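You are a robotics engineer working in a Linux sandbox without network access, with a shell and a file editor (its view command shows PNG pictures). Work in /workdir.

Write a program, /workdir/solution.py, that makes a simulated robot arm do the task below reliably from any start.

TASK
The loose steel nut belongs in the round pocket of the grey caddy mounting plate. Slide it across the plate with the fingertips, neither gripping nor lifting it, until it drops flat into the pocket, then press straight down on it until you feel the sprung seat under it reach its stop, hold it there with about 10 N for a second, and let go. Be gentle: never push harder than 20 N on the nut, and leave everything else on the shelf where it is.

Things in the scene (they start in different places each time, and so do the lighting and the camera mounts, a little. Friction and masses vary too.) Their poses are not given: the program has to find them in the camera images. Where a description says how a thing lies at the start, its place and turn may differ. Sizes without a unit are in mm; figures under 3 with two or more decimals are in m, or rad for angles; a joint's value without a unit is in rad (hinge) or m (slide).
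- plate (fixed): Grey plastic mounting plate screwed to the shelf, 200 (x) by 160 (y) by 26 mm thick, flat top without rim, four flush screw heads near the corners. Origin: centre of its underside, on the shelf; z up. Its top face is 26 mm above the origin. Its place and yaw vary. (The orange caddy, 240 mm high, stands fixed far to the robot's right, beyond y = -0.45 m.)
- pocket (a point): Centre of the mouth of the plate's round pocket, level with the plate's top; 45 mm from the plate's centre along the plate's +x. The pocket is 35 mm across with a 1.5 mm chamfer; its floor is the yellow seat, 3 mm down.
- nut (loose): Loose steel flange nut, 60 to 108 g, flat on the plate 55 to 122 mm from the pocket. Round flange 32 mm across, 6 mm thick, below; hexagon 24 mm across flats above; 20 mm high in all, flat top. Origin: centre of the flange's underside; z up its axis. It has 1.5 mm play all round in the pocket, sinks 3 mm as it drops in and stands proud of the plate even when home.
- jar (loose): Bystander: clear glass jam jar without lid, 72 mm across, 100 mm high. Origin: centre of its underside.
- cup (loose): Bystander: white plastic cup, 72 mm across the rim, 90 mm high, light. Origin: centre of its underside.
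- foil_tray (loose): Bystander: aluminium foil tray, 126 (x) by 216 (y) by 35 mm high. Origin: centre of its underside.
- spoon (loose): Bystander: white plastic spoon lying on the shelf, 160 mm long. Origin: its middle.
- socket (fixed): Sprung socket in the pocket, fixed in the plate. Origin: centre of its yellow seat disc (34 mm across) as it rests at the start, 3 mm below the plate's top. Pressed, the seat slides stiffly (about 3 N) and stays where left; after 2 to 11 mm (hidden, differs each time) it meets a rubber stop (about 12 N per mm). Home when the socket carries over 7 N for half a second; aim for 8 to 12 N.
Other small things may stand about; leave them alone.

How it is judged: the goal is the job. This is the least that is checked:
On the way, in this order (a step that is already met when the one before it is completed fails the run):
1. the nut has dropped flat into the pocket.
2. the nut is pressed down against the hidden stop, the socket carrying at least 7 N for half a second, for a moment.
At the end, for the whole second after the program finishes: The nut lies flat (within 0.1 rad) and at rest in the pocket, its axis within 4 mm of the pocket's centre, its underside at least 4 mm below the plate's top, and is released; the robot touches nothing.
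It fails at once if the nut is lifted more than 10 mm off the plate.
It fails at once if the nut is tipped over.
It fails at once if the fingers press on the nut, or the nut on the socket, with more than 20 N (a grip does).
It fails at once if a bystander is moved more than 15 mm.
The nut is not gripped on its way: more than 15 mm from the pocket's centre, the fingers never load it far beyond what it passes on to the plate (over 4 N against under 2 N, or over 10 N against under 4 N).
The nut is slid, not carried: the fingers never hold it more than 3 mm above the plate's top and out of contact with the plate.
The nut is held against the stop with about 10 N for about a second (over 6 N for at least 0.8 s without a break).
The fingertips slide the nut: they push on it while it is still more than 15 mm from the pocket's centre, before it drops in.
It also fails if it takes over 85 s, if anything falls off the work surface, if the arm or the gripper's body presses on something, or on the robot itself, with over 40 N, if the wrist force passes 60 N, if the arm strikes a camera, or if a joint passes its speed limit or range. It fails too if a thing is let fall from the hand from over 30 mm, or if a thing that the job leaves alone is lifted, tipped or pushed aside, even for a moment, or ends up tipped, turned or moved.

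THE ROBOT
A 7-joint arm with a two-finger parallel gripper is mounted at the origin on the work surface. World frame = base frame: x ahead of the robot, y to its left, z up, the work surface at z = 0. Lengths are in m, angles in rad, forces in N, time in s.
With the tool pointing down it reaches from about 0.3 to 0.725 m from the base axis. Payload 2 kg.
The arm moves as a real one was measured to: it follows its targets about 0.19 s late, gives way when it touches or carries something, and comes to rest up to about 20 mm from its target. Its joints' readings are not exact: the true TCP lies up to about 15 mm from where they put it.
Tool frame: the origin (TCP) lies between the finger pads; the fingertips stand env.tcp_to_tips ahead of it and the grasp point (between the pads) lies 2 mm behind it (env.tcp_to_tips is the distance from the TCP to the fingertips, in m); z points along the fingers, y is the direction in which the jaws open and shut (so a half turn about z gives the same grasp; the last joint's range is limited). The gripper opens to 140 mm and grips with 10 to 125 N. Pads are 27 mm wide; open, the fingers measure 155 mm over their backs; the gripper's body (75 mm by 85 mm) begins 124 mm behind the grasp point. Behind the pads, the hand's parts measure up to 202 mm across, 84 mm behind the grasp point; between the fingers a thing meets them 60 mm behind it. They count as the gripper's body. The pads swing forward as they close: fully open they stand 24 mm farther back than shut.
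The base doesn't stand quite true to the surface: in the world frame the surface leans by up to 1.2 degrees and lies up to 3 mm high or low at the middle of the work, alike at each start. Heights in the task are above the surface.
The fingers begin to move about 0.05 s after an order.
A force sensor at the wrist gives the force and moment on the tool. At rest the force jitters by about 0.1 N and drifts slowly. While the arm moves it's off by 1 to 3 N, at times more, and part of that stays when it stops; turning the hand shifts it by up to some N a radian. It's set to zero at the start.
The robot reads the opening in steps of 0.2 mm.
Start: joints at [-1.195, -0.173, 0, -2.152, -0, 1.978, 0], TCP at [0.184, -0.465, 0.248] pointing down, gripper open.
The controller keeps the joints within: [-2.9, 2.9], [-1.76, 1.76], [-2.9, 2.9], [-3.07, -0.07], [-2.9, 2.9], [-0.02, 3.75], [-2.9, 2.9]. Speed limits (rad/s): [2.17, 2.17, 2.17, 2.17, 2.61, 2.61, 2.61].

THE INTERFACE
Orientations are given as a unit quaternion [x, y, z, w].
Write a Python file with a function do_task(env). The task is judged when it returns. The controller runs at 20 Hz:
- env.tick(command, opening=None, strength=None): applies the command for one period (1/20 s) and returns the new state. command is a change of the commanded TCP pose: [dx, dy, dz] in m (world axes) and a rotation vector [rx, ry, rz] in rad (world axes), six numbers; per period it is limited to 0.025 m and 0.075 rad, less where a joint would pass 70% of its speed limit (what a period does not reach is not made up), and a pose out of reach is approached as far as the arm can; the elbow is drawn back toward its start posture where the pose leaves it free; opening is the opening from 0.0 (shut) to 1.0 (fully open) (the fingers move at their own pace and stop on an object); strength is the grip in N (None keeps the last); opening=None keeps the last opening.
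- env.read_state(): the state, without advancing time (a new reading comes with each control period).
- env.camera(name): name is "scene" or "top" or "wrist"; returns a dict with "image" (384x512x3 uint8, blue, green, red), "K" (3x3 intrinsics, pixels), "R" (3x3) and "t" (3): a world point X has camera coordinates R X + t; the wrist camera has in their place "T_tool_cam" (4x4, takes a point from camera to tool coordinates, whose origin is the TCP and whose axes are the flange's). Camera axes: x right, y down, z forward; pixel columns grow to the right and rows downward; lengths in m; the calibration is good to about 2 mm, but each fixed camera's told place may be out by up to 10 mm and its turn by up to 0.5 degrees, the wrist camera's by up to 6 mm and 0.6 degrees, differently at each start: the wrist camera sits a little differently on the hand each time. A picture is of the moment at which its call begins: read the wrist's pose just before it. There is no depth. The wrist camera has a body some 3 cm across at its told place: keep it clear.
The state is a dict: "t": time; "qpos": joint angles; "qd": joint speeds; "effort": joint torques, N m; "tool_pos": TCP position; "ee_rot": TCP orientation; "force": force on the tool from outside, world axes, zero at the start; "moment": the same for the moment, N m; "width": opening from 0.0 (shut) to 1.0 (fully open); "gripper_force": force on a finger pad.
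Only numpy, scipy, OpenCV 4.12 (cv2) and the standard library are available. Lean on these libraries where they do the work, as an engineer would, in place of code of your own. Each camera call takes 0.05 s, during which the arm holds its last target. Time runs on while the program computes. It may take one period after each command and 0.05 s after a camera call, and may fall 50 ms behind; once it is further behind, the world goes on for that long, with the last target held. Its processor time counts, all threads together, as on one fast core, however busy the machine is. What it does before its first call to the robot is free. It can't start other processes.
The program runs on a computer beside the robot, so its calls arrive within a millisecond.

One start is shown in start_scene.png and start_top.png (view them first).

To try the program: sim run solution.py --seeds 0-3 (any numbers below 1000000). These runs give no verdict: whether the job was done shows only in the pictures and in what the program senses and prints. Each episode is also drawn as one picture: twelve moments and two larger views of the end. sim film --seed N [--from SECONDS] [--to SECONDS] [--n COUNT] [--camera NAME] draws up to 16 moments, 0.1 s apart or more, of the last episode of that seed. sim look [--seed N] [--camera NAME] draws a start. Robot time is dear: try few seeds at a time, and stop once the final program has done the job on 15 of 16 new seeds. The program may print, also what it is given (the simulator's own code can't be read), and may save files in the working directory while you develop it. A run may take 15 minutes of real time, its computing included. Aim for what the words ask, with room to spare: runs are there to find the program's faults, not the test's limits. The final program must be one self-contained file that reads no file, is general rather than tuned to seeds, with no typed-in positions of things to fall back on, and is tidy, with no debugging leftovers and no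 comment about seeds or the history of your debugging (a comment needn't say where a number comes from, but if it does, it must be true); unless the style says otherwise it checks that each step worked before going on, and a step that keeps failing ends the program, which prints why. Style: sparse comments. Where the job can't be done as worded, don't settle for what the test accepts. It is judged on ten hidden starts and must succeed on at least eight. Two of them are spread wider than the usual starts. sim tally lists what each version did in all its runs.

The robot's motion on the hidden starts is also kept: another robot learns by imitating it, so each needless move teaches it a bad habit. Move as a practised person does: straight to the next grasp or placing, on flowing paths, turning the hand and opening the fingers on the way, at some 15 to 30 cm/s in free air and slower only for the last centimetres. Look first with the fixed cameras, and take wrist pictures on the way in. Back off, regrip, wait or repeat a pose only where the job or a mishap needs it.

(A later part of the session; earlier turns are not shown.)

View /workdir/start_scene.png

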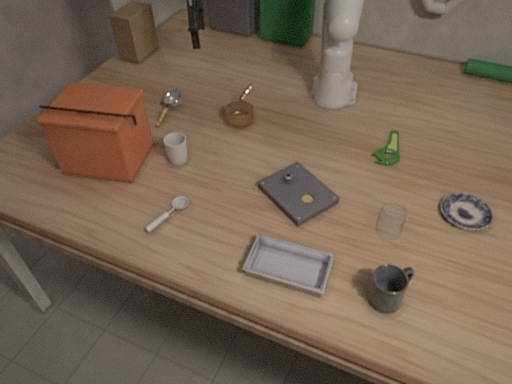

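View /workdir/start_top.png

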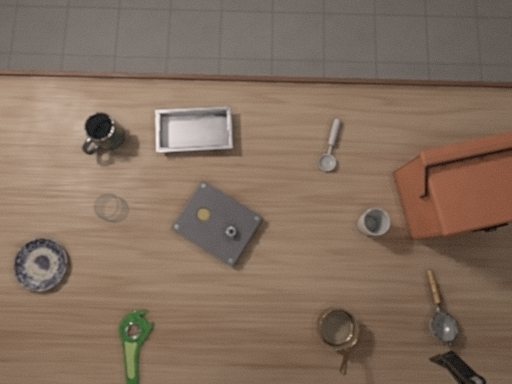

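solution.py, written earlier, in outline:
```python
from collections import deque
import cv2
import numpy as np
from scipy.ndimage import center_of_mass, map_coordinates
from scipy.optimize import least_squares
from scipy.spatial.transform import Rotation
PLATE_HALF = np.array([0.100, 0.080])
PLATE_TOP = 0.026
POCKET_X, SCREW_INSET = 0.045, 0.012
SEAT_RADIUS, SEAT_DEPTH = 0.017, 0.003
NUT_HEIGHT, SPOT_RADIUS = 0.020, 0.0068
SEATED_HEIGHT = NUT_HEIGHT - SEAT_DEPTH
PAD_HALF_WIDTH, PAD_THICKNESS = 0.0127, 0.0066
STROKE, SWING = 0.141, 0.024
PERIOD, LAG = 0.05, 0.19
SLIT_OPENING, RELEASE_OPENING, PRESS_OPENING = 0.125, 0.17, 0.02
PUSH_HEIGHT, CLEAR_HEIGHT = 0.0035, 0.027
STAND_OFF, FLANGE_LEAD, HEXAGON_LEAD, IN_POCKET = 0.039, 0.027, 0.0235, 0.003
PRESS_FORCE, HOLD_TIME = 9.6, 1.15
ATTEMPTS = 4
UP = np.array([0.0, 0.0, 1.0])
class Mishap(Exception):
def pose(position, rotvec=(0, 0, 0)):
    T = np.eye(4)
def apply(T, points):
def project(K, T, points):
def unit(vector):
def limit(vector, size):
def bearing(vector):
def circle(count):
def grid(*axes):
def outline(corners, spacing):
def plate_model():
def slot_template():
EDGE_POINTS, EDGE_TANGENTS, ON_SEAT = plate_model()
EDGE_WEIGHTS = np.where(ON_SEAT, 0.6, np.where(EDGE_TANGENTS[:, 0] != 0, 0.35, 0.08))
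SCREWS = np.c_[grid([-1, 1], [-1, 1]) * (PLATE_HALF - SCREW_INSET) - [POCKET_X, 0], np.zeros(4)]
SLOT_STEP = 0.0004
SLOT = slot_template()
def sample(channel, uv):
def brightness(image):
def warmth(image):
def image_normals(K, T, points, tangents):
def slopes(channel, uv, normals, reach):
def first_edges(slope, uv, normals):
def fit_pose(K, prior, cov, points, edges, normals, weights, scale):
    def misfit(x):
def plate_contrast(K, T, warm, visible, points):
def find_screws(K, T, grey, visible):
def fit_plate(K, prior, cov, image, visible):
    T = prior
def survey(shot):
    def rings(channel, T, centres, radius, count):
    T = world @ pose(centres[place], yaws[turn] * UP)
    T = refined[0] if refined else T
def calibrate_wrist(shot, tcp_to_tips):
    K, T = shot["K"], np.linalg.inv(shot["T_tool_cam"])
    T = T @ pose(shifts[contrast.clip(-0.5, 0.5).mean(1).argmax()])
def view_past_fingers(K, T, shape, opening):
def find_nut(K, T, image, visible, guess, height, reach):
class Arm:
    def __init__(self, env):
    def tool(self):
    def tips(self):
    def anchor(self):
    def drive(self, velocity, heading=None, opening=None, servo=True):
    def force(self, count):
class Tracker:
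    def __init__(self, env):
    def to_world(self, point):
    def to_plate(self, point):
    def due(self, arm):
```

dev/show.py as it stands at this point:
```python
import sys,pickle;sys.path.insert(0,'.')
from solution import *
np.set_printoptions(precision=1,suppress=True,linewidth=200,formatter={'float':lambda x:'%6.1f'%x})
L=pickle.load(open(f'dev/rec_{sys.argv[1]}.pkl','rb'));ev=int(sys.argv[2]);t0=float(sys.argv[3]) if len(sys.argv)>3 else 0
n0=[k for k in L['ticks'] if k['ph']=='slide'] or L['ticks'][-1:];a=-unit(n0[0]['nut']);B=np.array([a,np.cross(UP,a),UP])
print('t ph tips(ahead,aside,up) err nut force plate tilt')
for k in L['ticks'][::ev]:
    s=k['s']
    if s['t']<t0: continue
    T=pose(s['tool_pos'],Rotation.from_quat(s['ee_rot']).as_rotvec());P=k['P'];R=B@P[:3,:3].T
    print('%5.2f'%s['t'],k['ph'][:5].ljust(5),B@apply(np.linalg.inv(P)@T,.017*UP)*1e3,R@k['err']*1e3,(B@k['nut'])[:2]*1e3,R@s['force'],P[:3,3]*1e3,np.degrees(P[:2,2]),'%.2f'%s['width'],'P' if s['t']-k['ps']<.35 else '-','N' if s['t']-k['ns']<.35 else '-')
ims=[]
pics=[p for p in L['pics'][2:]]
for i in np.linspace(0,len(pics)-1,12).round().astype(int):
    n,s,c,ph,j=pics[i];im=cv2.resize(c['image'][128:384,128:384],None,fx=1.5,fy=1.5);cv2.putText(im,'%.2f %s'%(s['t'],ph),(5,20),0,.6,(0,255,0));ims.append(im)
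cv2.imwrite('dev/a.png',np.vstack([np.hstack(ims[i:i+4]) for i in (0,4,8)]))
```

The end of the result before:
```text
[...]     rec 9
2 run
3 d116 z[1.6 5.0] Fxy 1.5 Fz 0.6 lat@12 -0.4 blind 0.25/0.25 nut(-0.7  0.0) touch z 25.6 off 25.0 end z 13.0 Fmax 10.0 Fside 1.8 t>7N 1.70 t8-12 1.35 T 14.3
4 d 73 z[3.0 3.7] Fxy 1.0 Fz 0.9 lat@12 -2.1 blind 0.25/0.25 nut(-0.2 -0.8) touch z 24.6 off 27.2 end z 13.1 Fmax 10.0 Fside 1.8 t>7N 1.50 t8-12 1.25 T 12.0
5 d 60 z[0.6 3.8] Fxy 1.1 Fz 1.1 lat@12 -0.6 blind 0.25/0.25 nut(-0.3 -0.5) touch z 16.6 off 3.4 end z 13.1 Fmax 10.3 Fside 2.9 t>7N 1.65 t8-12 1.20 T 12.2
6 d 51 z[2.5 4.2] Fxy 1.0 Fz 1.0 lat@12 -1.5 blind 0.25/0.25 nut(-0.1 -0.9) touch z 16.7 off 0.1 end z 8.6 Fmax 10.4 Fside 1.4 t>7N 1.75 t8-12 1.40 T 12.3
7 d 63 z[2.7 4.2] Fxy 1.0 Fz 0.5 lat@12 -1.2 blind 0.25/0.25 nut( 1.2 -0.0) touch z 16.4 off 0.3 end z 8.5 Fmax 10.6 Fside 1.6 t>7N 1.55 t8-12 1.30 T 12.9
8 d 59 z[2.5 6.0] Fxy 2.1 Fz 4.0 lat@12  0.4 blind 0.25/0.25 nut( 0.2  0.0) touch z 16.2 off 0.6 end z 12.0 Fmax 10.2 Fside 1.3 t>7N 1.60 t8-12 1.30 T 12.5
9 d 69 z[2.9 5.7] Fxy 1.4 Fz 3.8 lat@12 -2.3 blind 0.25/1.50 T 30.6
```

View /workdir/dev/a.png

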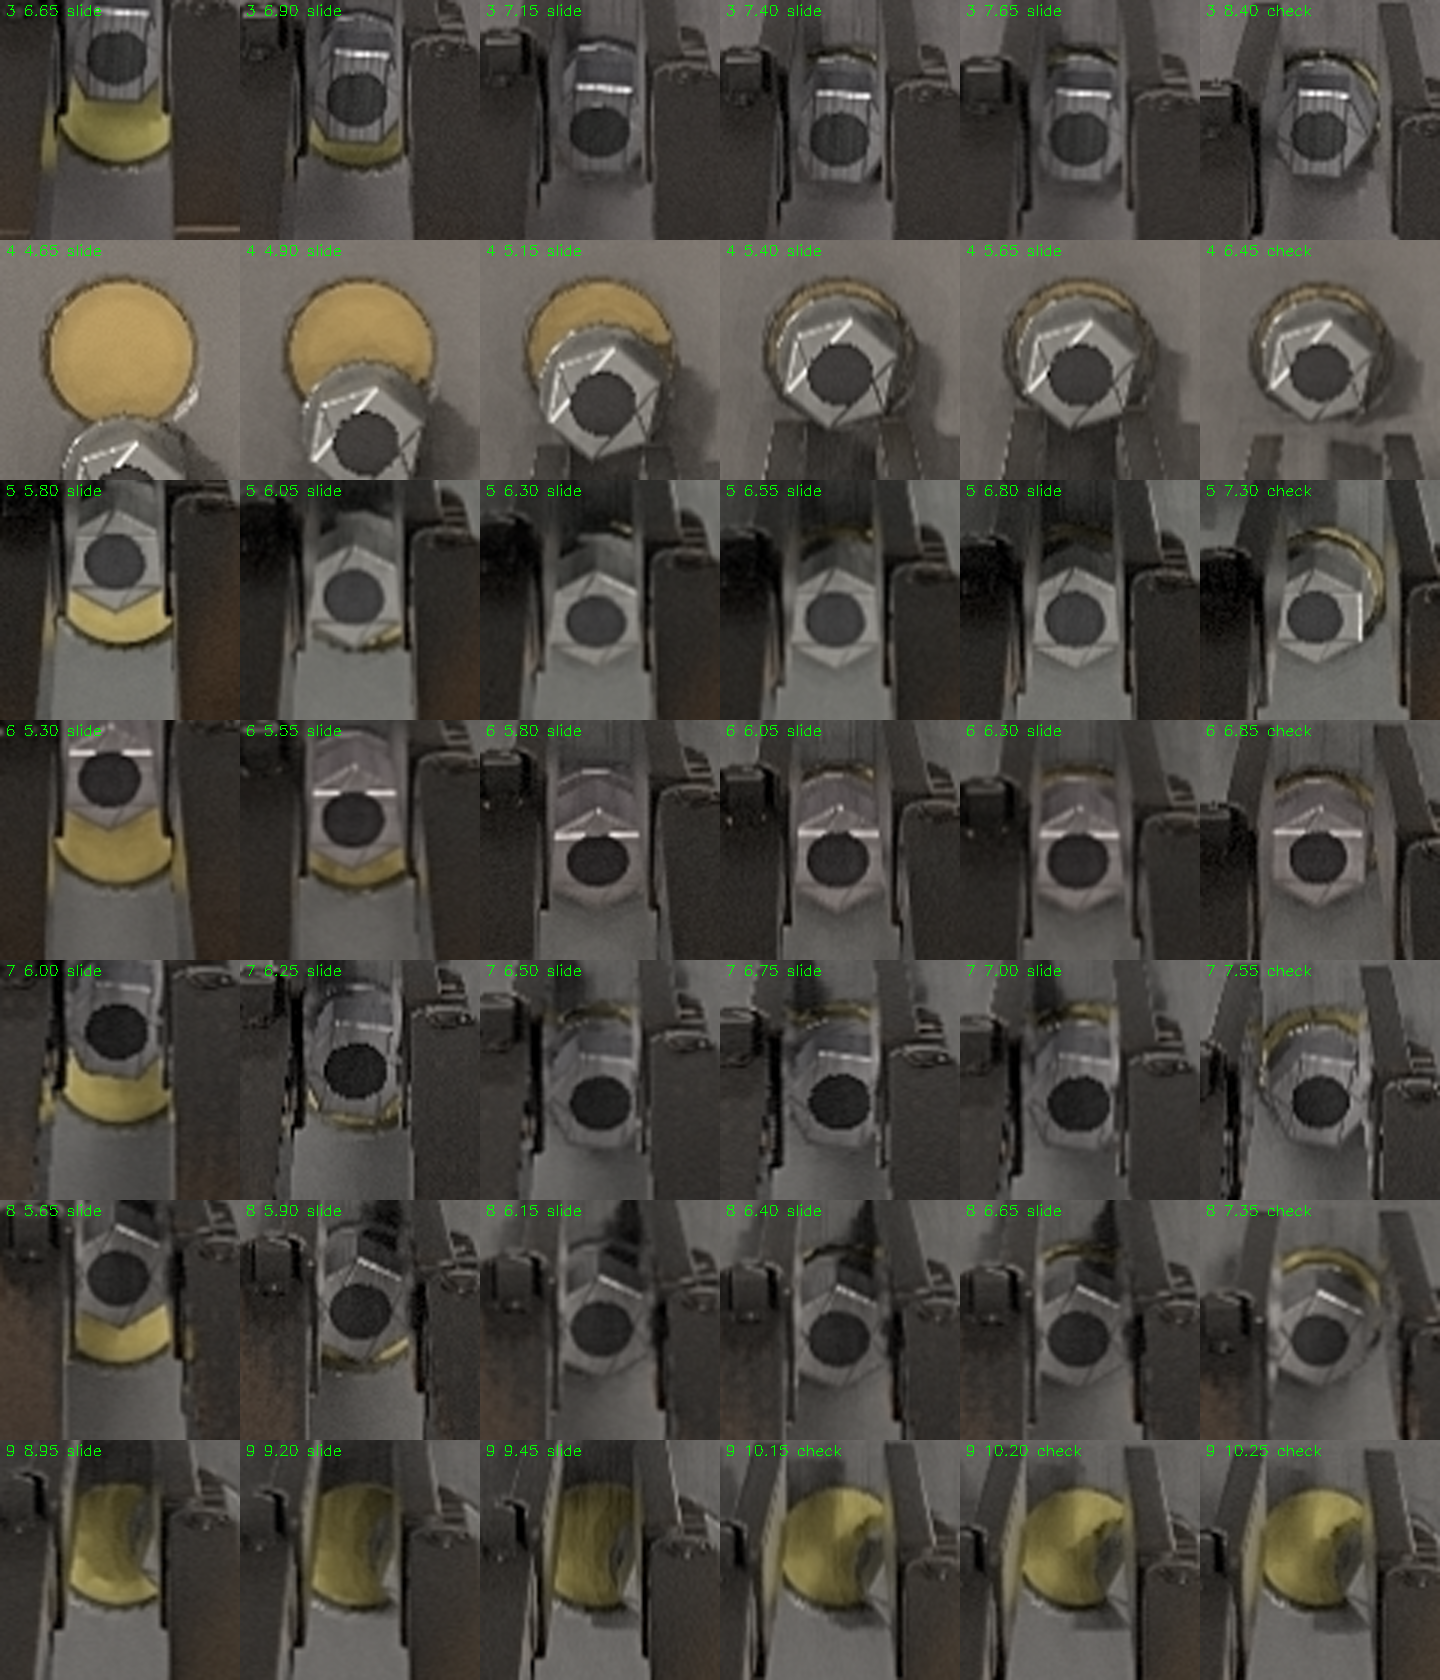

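```bash
cd /workdir; python3 dev/show.py 8 2 3.3 | awk '$1<7' | cut -c1-150; python3 dev/show.py 9 2 2 | awk '$1<10.3' | cut -c1-160; cat > dev/z3.py <<'E'
import sys,pickle;sys.path.insert(0,'.')
from solution import *
L=pickle.load(open(f'dev/rec_{sys.argv[1]}.pkl','rb'));ims=[];w=L['pics'][1][2];C=calibrate_wrist(w,.017)
for n,s,c,ph,j in L['pics'][2:][int(sys.argv[2]):][:20]:
    k=L['ticks'][j];T=C@np.linalg.inv(pose(s['tool_pos'],Rotation.from_quat(s['ee_rot']).as_rotvec()))@k['P']
    uv=project(w['K'],T,k['nut']+.02*UP);im=cv2.resize(cv2.getRectSubPix(c['image'],(100,100),tuple(uv)),None,fx=3,fy=3,interpolation=cv2.INTER_CUBIC)
    cv2.circle(im,(150,150),2,(0,255,0) if k['ns']>=s['t'] else (0,0,255),-1);cv2.putText(im,'%.2f %s'%(s['t'],ph),(5,20),0,.6,(0,255,0));ims.append(im)
while len(ims)%5:ims.append(ims[0]*0)
cv2.imwrite('dev/a.png',np.vstack([np.hstack(ims[i:i+5]) for i in range(0,len(ims),5)]))
E
python3 dev/z3.py 9 0
```

View /workdir/dev/a.png

```text
 3.35 appro [ -93.9   -1.1   35.4] [  -2.4   -1.7    1.8] [ -59.2   -1.8] [  -1.4   -2.0    0.0] [ 660.6   20.9   31.8] [  -0.9    0.6] 0.12 P N
 3.50 appro [ -93.9    1.0   25.4] [  -2.5   -4.0    0.6] [ -59.1   -0.2] [  -1.7   -0.4   -0.8] [ 660.2   21.3   31.7] [  -0.7    0.6] 0.12 P N
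 3.60 appro [ -93.7    0.5   20.3] [  -3.3   -3.8    0.1] [ -59.1   -0.2] [  -1.8   -1.4   -0.9] [ 660.2   21.3   31.7] [  -0.7    0.6] 0.12 P N
 3.75 appro [ -94.4   -0.1   13.6] [  -3.6   -1.4    0.2] [ -59.3   -0.3] [  -1.7   -1.2   -0.8] [ 660.0   21.4   31.7] [  -0.6    0.6] 0.12 P N
 3.85 appro [ -95.9    0.6   10.6] [  -2.5   -0.9    0.2] [ -59.3   -0.3] [  -1.4   -1.2    0.1] [ 660.0   21.4   31.7] [  -0.6    0.6] 0.12 P N
 4.00 slide [ -96.7    0.9    6.8] [  -1.3   -1.6   -0.4] [ -59.4    0.0] [  -2.6   -0.9   -0.1] [ 659.9   21.5   31.9] [  -0.5    0.6] 0.12 P N
 4.10 slide [ -96.6   -0.1    5.0] [  -1.3   -0.9   -0.4] [ -59.4    0.0] [  -1.5   -1.2   -0.3] [ 659.9   21.5   31.9] [  -0.5    0.6] 0.12 P N
 4.25 slide [ -95.3   -1.5    3.6] [  -1.7    0.8    0.1] [ -59.5   -0.4] [  -1.0   -1.2    0.2] [ 659.8   21.7   32.0] [  -0.5    0.6] 0.12 P N
 4.35 slide [ -94.9   -1.6    3.2] [  -1.5    1.3    0.3] [ -59.5   -0.4] [  -1.5   -1.4   -0.7] [ 659.8   21.7   32.0] [  -0.5    0.6] 0.12 P N
 4.50 slide [ -93.6   -2.3    2.5] [   0.1    1.6    0.7] [ -59.5   -0.9] [  -1.5   -1.1   -0.2] [ 659.8   21.8   32.1] [  -0.5    0.6] 0.12 P N
 4.60 slide [ -91.8   -3.3    2.5] [   1.3    2.7    1.1] [ -59.5   -0.9] [  -2.1   -0.9   -0.4] [ 659.8   21.8   32.1] [  -0.5    0.6] 0.12 P N
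 4.75 slide [ -84.8   -2.6    4.3] [   0.7    2.9   -0.2] [ -59.4   -1.4] [  -1.5   -2.1    0.5] [ 660.0   21.9   32.1] [  -0.4    0.5] 0.12 P N
 4.85 slide [ -80.1   -1.3    4.6] [  -0.6    1.7   -1.2] [ -59.4   -1.4] [  -1.6   -1.6   -0.2] [ 660.0   21.9   32.1] [  -0.4    0.5] 0.12 P N
 5.00 slide [ -73.2   -0.4    4.5] [  -0.2    0.4   -0.7] [ -56.9   -1.5] [  -1.2   -1.1    0.1] [ 660.2   22.1   31.9] [  -0.4    0.5] 0.12 P N
 5.10 slide [ -68.0    0.2    4.5] [  -0.3   -0.2   -0.8] [ -56.9   -1.5] [  -2.8   -1.3   -0.5] [ 660.2   22.1   31.9] [  -0.4    0.5] 0.12 P N
 5.25 slide [ -59.1    0.4    4.8] [  -1.5   -0.9   -0.9] [ -43.8   -0.4] [  -1.4   -2.4    2.4] [ 660.4   22.3   31.5] [  -0.5    0.5] 0.12 P N
 5.35 slide [ -54.5    0.4    4.8] [  -1.9   -0.9   -0.9] [ -43.8   -0.4] [  -2.3   -1.0    2.7] [ 660.4   22.3   31.5] [  -0.5    0.5] 0.12 P N
 5.50 slide [ -48.2    0.2    5.1] [  -0.7   -0.7   -1.1] [ -31.0   -0.3] [  -2.3   -1.8    2.0] [ 660.7   22.5   31.4] [  -0.5    0.5] 0.12 P N
 5.60 slide [ -43.9    0.4    5.2] [  -0.2   -0.6   -1.2] [ -31.0   -0.3] [  -2.7   -1.1    2.5] [ 660.7   22.5   31.4] [  -0.5    0.5] 0.12 P N
 5.75 slide [ -37.0    0.4    5.7] [  -0.3   -0.6   -1.2] [ -19.9   -0.0] [  -1.7   -1.3    3.3] [ 660.9   22.5   31.0] [  -0.6    0.5] 0.12 P N
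 5.85 slide [ -33.5    0.6    5.8] [  -0.8   -0.6   -1.1] [ -19.9   -0.0] [  -2.1   -1.1    3.0] [ 660.9   22.5   31.0] [  -0.6    0.5] 0.12 P N
 6.00 slide [ -30.0    0.8    6.0] [  -0.4   -0.7   -1.0] [ -10.4    0.4] [  -2.1   -0.5    3.6] [ 660.9   22.6   30.8] [  -0.9    0.6] 0.12 P N
 6.10 slide [ -28.2    1.0    6.0] [  -0.0   -0.8   -0.8] [ -10.4    0.4] [  -2.7   -0.5    3.0] [ 660.9   22.6   30.8] [  -0.9    0.6] 0.12 P N
 6.25 slide [ -25.2    0.8    6.0] [   0.1   -0.8   -0.3] [  -5.5    0.7] [  -1.5   -1.4    1.7] [ 661.0   22.7   30.9] [  -1.0    0.6] 0.12 P N
 6.35 slide [ -23.2    0.2    5.0] [  -0.9   -0.3    0.4] [  -5.5    0.7] [  -1.6   -1.0    0.8] [ 661.0   22.7   30.9] [  -1.0    0.6] 0.12 P N
 6.50 slide [ -23.2   -0.5    2.8] [   0.0    0.6    3.7] [  -2.3   -0.5] [  -2.3   -1.6    1.2] [ 661.1   22.8   30.9] [  -1.2    0.7] 0.12 P N
 6.60 slide [ -23.0   -0.2    3.7] [   0.7    0.5    4.0] [  -2.3   -0.5] [  -1.9   -1.4   -0.3] [ 661.1   22.8   30.9] [  -1.2    0.7] 0.12 P N
 6.75 slide [ -21.9    0.3    5.9] [   0.3   -0.0    2.4] [  -2.1   -0.1] [  -1.8   -1.0   -0.0] [ 661.1   22.8   31.0] [  -1.3    0.7] 0.12 P N
 6.85 rise  [ -21.4    0.5    6.5] [  -0.3   -0.1   -0.4] [  -2.1   -0.1] [  -1.5   -1.0   -0.1] [ 661.1   22.8   31.0] [  -1.3    0.7] 0.17 P N
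 6.95 rise  [ -21.5    0.8    6.8] [  -0.8   -0.3   -0.2] [  -2.1   -0.1] [  -2.0   -1.3    0.1] [ 661.1   22.8   31.0] [  -1.3    0.7] 0.17 P N
 2.05 appro [-258.6  -78.9  151.7] [   3.5   -0.4   -2.5] [ -70.8   15.6] [   2.0    2.3    0.9] [ 556.2  111.6   25.9] [   0.0    0.0] 0.12 - -
 2.15 appro [-237.6  -63.8  144.9] [   3.8    0.1   -2.3] [ -70.8   15.6] [   3.4    3.7   -0.2] [ 556.2  111.6   25.9] [   0.0    0.0] 0.12 - -
 2.30 appro [-221.6  -13.0  133.5] [   6.1   -0.2    0.9] [ -70.8   15.6] [   2.7    3.0   -0.3] [ 581.1   91.8   25.9] [  -0.0   -0.1] 0.12 P -
 2.40 appro [-200.3   -2.8  128.9] [  10.4    0.5    0.3] [ -70.8   15.6] [   0.9    1.5    1.4] [ 581.1   91.8   25.9] [  -0.0   -0.1] 0.12 P -
 2.55 appro [-162.4   11.2  121.2] [   3.6   -1.3   -4.1] [ -70.8   15.6] [   3.2    3.8   -0.1] [ 581.1   91.8   25.9] [  -0.0   -0.1] 0.12 - -
 2.65 appro [-145.7   15.6  111.5] [   0.4   -3.2   -3.8] [ -70.8   15.6] [   3.5    3.2    1.3] [ 581.1   91.8   25.9] [  -0.0   -0.1] 0.12 - -
 2.80 appro [-127.2   11.1   88.6] [   1.9    0.0    1.7] [ -70.8   15.6] [   1.7    1.7    0.4] [ 575.1   95.9   33.4] [  -0.5    0.0] 0.12 P -
 2.90 appro [-119.0   14.1   81.3] [   2.7    1.9    3.5] [ -70.8   15.6] [   1.7    2.3   -0.4] [ 575.1   95.9   33.4] [  -0.5    0.0] 0.12 P -
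 3.05 appro [-107.1   17.5   76.9] [  -2.3   -0.2    1.8] [ -69.1    0.0] [   2.2    2.4   -0.2] [ 574.0   96.4   31.8] [  -1.3    0.2] 0.12 P N
 3.15 appro [-104.3   17.1   70.8] [  -4.4   -3.2   -0.7] [ -69.1    0.0] [   2.7    3.8    1.0] [ 574.0   96.4   31.8] [  -1.3    0.2] 0.12 P N
 3.30 appro [-105.2    4.8   58.8] [  -3.9   -0.6   -3.2] [ -69.1    0.0] [   1.7    2.6   -0.1] [ 574.1   97.2   29.9] [  -1.5    0.7] 0.12 P -
 3.40 appro [-105.8   -0.9   46.8] [  -2.5    2.2   -3.0] [ -69.1    0.0] [   1.7    0.8    0.4] [ 574.1   97.2   29.9] [  -1.5    0.7] 0.12 P -
 3.55 appro [-106.5    0.1   30.1] [  -1.6    1.7    1.6] [ -69.1    0.0] [   1.9    2.9   -1.3] [ 574.4   97.5   29.4] [  -1.5    0.7] 0.12 P -
 3.65 appro [-106.0    2.0   23.5] [  -1.7   -1.4    2.9] [ -69.1    0.0] [   1.9    3.2   -1.4] [ 574.4   97.5   29.4] [  -1.5    0.7] 0.12 P -
 3.80 appro [-105.4   -0.2   17.7] [  -2.3   -1.3    0.5] [ -69.1    0.0] [   2.5    2.5    0.1] [ 573.9   97.5   29.7] [  -1.3    0.8] 0.12 P -
 3.90 appro [-105.9   -1.7   14.2] [  -2.1    0.8   -1.1] [ -69.1    0.0] [   1.4    2.6    0.3] [ 573.9   97.5   29.7] [  -1.3    0.8] 0.12 P -
 4.05 slide [-107.5    0.2    7.4] [  -0.9    0.5    0.3] [ -69.1    0.0] [   2.1    3.2   -0.2] [ 573.8   97.6   29.7] [  -1.1    0.8] 0.12 P -
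 4.15 slide [-107.8    1.7    5.0] [  -0.2   -1.3    1.2] [ -69.1    0.0] [   2.0    2.8   -0.1] [ 573.8   97.6   29.7] [  -1.1    0.8] 0.12 P -
 4.30 slide [-107.5    0.3    4.2] [  -0.0   -1.0    0.4] [ -69.1    0.0] [   2.0    2.8    0.1] [ 573.5   97.6   29.9] [  -1.0    0.7] 0.12 P -
 4.40 slide [-107.2   -0.6    4.1] [   0.8    0.3   -0.1] [ -69.1    0.0] [   1.5    2.7    0.3] [ 573.5   97.6   29.9] [  -1.0    0.7] 0.12 P -
 4.55 let_g [-106.2    0.7    3.3] [  -0.7   -0.7    1.1] [ -69.1    0.0] [   2.3    2.8   -0.2] [ 573.6   97.7   29.9] [  -1.0    0.7] 0.17 P -
 4.65 let_g [-103.8    0.9    4.6] [  -1.8   -2.0    3.6] [ -69.1    0.0] [   1.9    2.3   -0.5] [ 573.6   97.7   29.9] [  -1.0    0.7] 0.17 P -
 4.75 let_g [-101.0   -2.1   10.7] [  -5.2   -0.5    7.0] [ -69.1    0.0] [   2.7    2.8   -0.5] [ 573.6   97.7   29.9] [  -1.0    0.7] 0.17 P -
 4.85 let_g [-101.3   -6.0   23.3] [  -6.2    3.1    8.9] [ -69.1    0.0] [   2.6    1.9   -0.3] [ 573.6   97.7   29.9] [  -1.0    0.7] 0.17 - -
 4.95 let_g [-102.1   -7.3   39.7] [  -5.2    5.7    7.3] [ -69.1    0.0] [   0.6    1.6   -0.1] [ 573.6   97.7   29.9] [  -1.0    0.7] 0.17 - -
 5.05 let_g [-102.1   -5.5   54.3] [  -4.8    5.1    2.0] [ -69.1    0.0] [   0.5    3.2    0.9] [ 573.6   97.7   29.9] [  -1.0    0.7] 0.17 - -
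 5.15 let_g [-102.2   -3.4   63.3] [  -4.7    2.5   -2.7] [ -69.1    0.0] [   1.9    3.0    1.6] [ 573.6   97.7   29.9] [  -1.0    0.7] 0.17 - -
 5.25 let_g [-102.9   -3.2   66.5] [  -4.4    1.3   -3.9] [ -69.1    0.0] [   2.0    3.6    0.1] [ 573.6   97.7   29.9] [  -1.0    0.7] 0.17 - -
 5.35 let_g [-104.6   -4.1   66.4] [  -3.1    1.8   -2.0] [ -69.1    0.0] [   1.3    2.2    0.2] [ 573.6   97.7   29.9] [  -1.0    0.7] 0.17 - -
 5.45 let_g [-106.0   -4.1   66.1] [  -1.2    2.4    0.3] [ -69.1    0.0] [   1.5    2.2    0.0] [ 573.6   97.7   29.9] [  -1.0    0.7] 0.17 - -
 5.60 appro [-107.2   -1.9   66.1] [  -0.3    1.2    1.0] [ -81.0   -0.3] [   1.9    3.4    0.1] [ 574.5   97.7   30.2] [  -1.0    0.8] 0.13 P N
 5.70 appro [-108.9   -1.3   65.5] [  -1.7    0.0    0.0] [ -81.0   -0.3] [   2.0    2.9    0.2] [ 574.5   97.7   30.2] [  -1.0    0.8] 0.12 P N
 5.85 appro [-117.5   -1.5   61.1] [   0.1   -0.1   -0.3] [ -68.5   -0.8] [   1.2    2.5    0.2] [ 574.5   97.5   30.3] [  -1.0    0.8] 0.12 P N
 5.95 appro [-120.7   -1.1   57.6] [   4.1   -0.0   -1.7] [ -68.5   -0.8] [   0.5    2.9   -0.1] [ 574.5   97.5   30.3] [  -1.0    0.8] 0.12 P N
 6.10 appro [-116.1    1.8   48.9] [   5.5   -2.2   -6.8] [ -68.5   -0.8] [   1.4    3.6    0.6] [ 574.4   97.2   30.5] [  -0.9    0.8] 0.12 P -
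 6.20 appro [-112.1    2.9   39.1] [   4.2   -4.2   -7.7] [ -68.5   -0.8] [   2.0    4.3    1.0] [ 574.4   97.2   30.5] [  -0.9    0.8] 0.12 P -
 6.35 appro [-110.7    1.6   22.3] [   2.7   -4.1   -1.1] [ -68.5   -0.8] [   1.3    2.8   -1.2] [ 574.1   97.5   30.2] [  -0.9    0.8] 0.12 P -
 6.45 appro [-111.4    0.7   15.2] [   3.6   -3.0    2.6] [ -68.5   -0.8] [   2.1    2.2   -1.0] [ 574.1   97.5   30.2] [  -0.9    0.8] 0.12 P -
 6.60 appro [-109.9    0.7   12.1] [   3.4   -2.2    1.7] [ -68.5   -0.8] [   2.0    2.7   -0.2] [ 573.8   97.6   30.2] [  -0.9    0.7] 0.12 P -
 6.70 appro [-108.1    1.1   11.0] [   1.6   -2.5   -1.0] [ -68.5   -0.8] [   0.8    2.5    0.9] [ 573.8   97.6   30.2] [  -0.9    0.7] 0.12 P -
 6.85 slide [-107.1    0.1    6.6] [  -0.3   -2.0   -1.4] [ -68.5   -0.8] [   2.1    3.3   -0.4] [ 573.6   97.7   30.1] [  -0.9    0.7] 0.12 P -
 6.95 slide [-107.6   -0.7    3.9] [   0.1   -1.1    0.1] [ -68.5   -0.8] [   1.6    3.0    0.1] [ 573.6   97.7   30.1] [  -0.9    0.7] 0.12 P -
 7.10 slide [-107.3   -0.7    3.1] [   1.2   -0.6    1.3] [ -71.5   -2.1] [   1.4    2.7    0.1] [ 573.6   97.8   30.1] [  -0.8    0.7] 0.12 P N
 7.20 slide [-105.3   -0.7    4.1] [   0.7   -0.7    0.4] [ -71.5   -2.1] [   1.3    3.0    0.0] [ 573.6   97.8   30.1] [  -0.8    0.7] 0.12 P N
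 7.35 slide [-102.3   -1.0    4.7] [  -0.4   -0.5   -1.0] [ -79.7   -1.6] [   1.1    2.6    0.4] [ 573.5   97.9   30.1] [  -0.8    0.7] 0.12 P N
 7.45 slide [-100.7   -1.1    4.2] [   0.5   -0.3   -0.8] [ -79.7   -1.6] [   1.5    2.9    0.5] [ 573.5   97.9   30.1] [  -0.8    0.7] 0.12 P N
 7.60 slide [ -95.3   -1.4    3.9] [   0.8   -0.0   -0.2] [ -71.3   -2.2] [   1.8    2.7   -0.0] [ 573.6   98.0   30.0] [  -0.8    0.7] 0.12 P N
 7.70 slide [ -90.3   -1.5    3.9] [   0.3    0.2   -0.2] [ -71.3   -2.2] [   1.2    2.4    0.5] [ 573.6   98.0   30.0] [  -0.8    0.7] 0.12 P N
 7.85 slide [ -82.4   -1.9    3.9] [  -0.9    0.4   -0.2] [ -71.3   -2.2] [   0.9    3.6    1.5] [ 573.6   98.3   29.9] [  -0.8    0.7] 0.12 P -
 7.95 slide [ -77.2   -2.0    3.9] [  -1.0    0.7   -0.3] [ -71.3   -2.2] [   2.0    2.3    1.7] [ 573.6   98.3   29.9] [  -0.8    0.7] 0.12 P -
 8.10 slide [ -68.9   -2.2    4.1] [  -1.8    0.8   -0.3] [ -71.3   -2.2] [   0.8    3.0    2.3] [ 573.5   98.7   29.7] [  -0.8    0.7] 0.12 P -
 8.20 slide [ -64.0   -1.9    4.2] [  -2.0    0.7   -0.4] [ -71.3   -2.2] [   1.6    3.5    1.4] [ 573.5   98.7   29.7] [  -0.8    0.7] 0.12 P -
 8.35 slide [ -57.6   -1.7    4.5] [  -1.5    0.5   -0.6] [ -36.7   -2.3] [   0.5    2.9    2.1] [ 573.5   99.1   29.3] [  -0.8    0.7] 0.12 P N
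 8.45 slide [ -53.1   -1.5    4.6] [  -0.7    0.4   -0.7] [ -36.7   -2.3] [   1.6    2.6    1.7] [ 573.5   99.1   29.3] [  -0.8    0.7] 0.12 P N
 8.60 slide [ -45.6   -1.2    4.9] [  -0.6    0.3   -0.9] [ -36.7   -2.3] [   1.1    3.8    2.3] [ 573.4   99.4   29.1] [  -0.8    0.7] 0.12 P -
 8.70 slide [ -41.0   -0.9    5.0] [  -0.7    0.1   -1.0] [ -36.7   -2.3] [   1.1    2.6    2.5] [ 573.4   99.4   29.1] [  -0.8    0.7] 0.12 P -
 8.85 slide [ -35.3   -1.1    5.2] [  -0.9    0.2   -0.9] [ -36.7   -2.3] [   1.1    2.4    3.6] [ 573.3   99.7   29.0] [  -0.9    0.7] 0.12 P -
 8.95 slide [ -32.5   -1.0    5.2] [  -0.9    0.3   -0.9] [ -36.7   -2.3] [   0.8    2.9    3.0] [ 573.3   99.7   29.0] [  -0.9    0.7] 0.12 P -
 9.10 slide [ -29.3   -1.0    5.4] [  -0.7    0.3   -0.6] [ -36.7   -2.3] [   0.8    2.3    3.4] [ 573.2  100.0   28.8] [  -1.0    0.7] 0.12 P -
 9.20 slide [ -27.8   -0.8    5.4] [  -0.5    0.3   -0.4] [ -36.7   -2.3] [   1.3    2.6    3.7] [ 573.2  100.0   28.8] [  -1.0    0.7] 0.12 P -
 9.35 slide [ -25.5   -0.8    5.7] [  -0.3    0.2    0.1] [ -36.7   -2.3] [   0.9    2.7    3.2] [ 573.0  100.1   28.7] [  -1.2    0.7] 0.12 P -
 9.45 slide [ -24.6   -0.6    5.7] [  -0.2    0.2    0.4] [ -36.7   -2.3] [   1.0    2.7    2.6] [ 573.0  100.1   28.7] [  -1.2    0.7] 0.12 P -
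 9.60 rise  [ -23.6   -0.5    5.8] [   0.0    0.0    0.0] [ -36.7   -2.3] [   1.5    2.9    2.5] [ 573.0  100.2   28.7] [  -1.3    0.7] 0.12 P -
 9.70 rise  [ -23.4   -0.5    5.6] [  -0.6   -0.0    0.2] [ -36.7   -2.3] [   2.0    2.5    1.5] [ 573.0  100.2   28.7] [  -1.3    0.7] 0.17 P -
 9.80 rise  [ -23.9   -0.6    6.1] [  -1.0    0.1    1.7] [ -36.7   -2.3] [   1.3    2.7    0.6] [ 573.0  100.2   28.7] [  -1.3    0.7] 0.17 - -
 9.90 rise  [ -24.3   -0.8    7.5] [  -1.5    0.2    4.9] [ -36.7   -2.3] [   1.5    2.9   -0.6] [ 573.0  100.2   28.7] [  -1.3    0.7] 0.17 - -
10.00 rise  [ -24.5   -1.3   11.5] [  -2.4    0.5    7.5] [ -36.7   -2.3] [   2.6    2.8   -0.6] [ 573.0  100.2   28.7] [  -1.3    0.7] 0.17 - -
10.10 rise  [ -24.9   -1.8   17.7] [  -2.8    1.1    6.1] [ -36.7   -2.3] [   2.7    2.3    0.1] [ 573.0  100.2   28.7] [  -1.3    0.7] 0.17 - -
```

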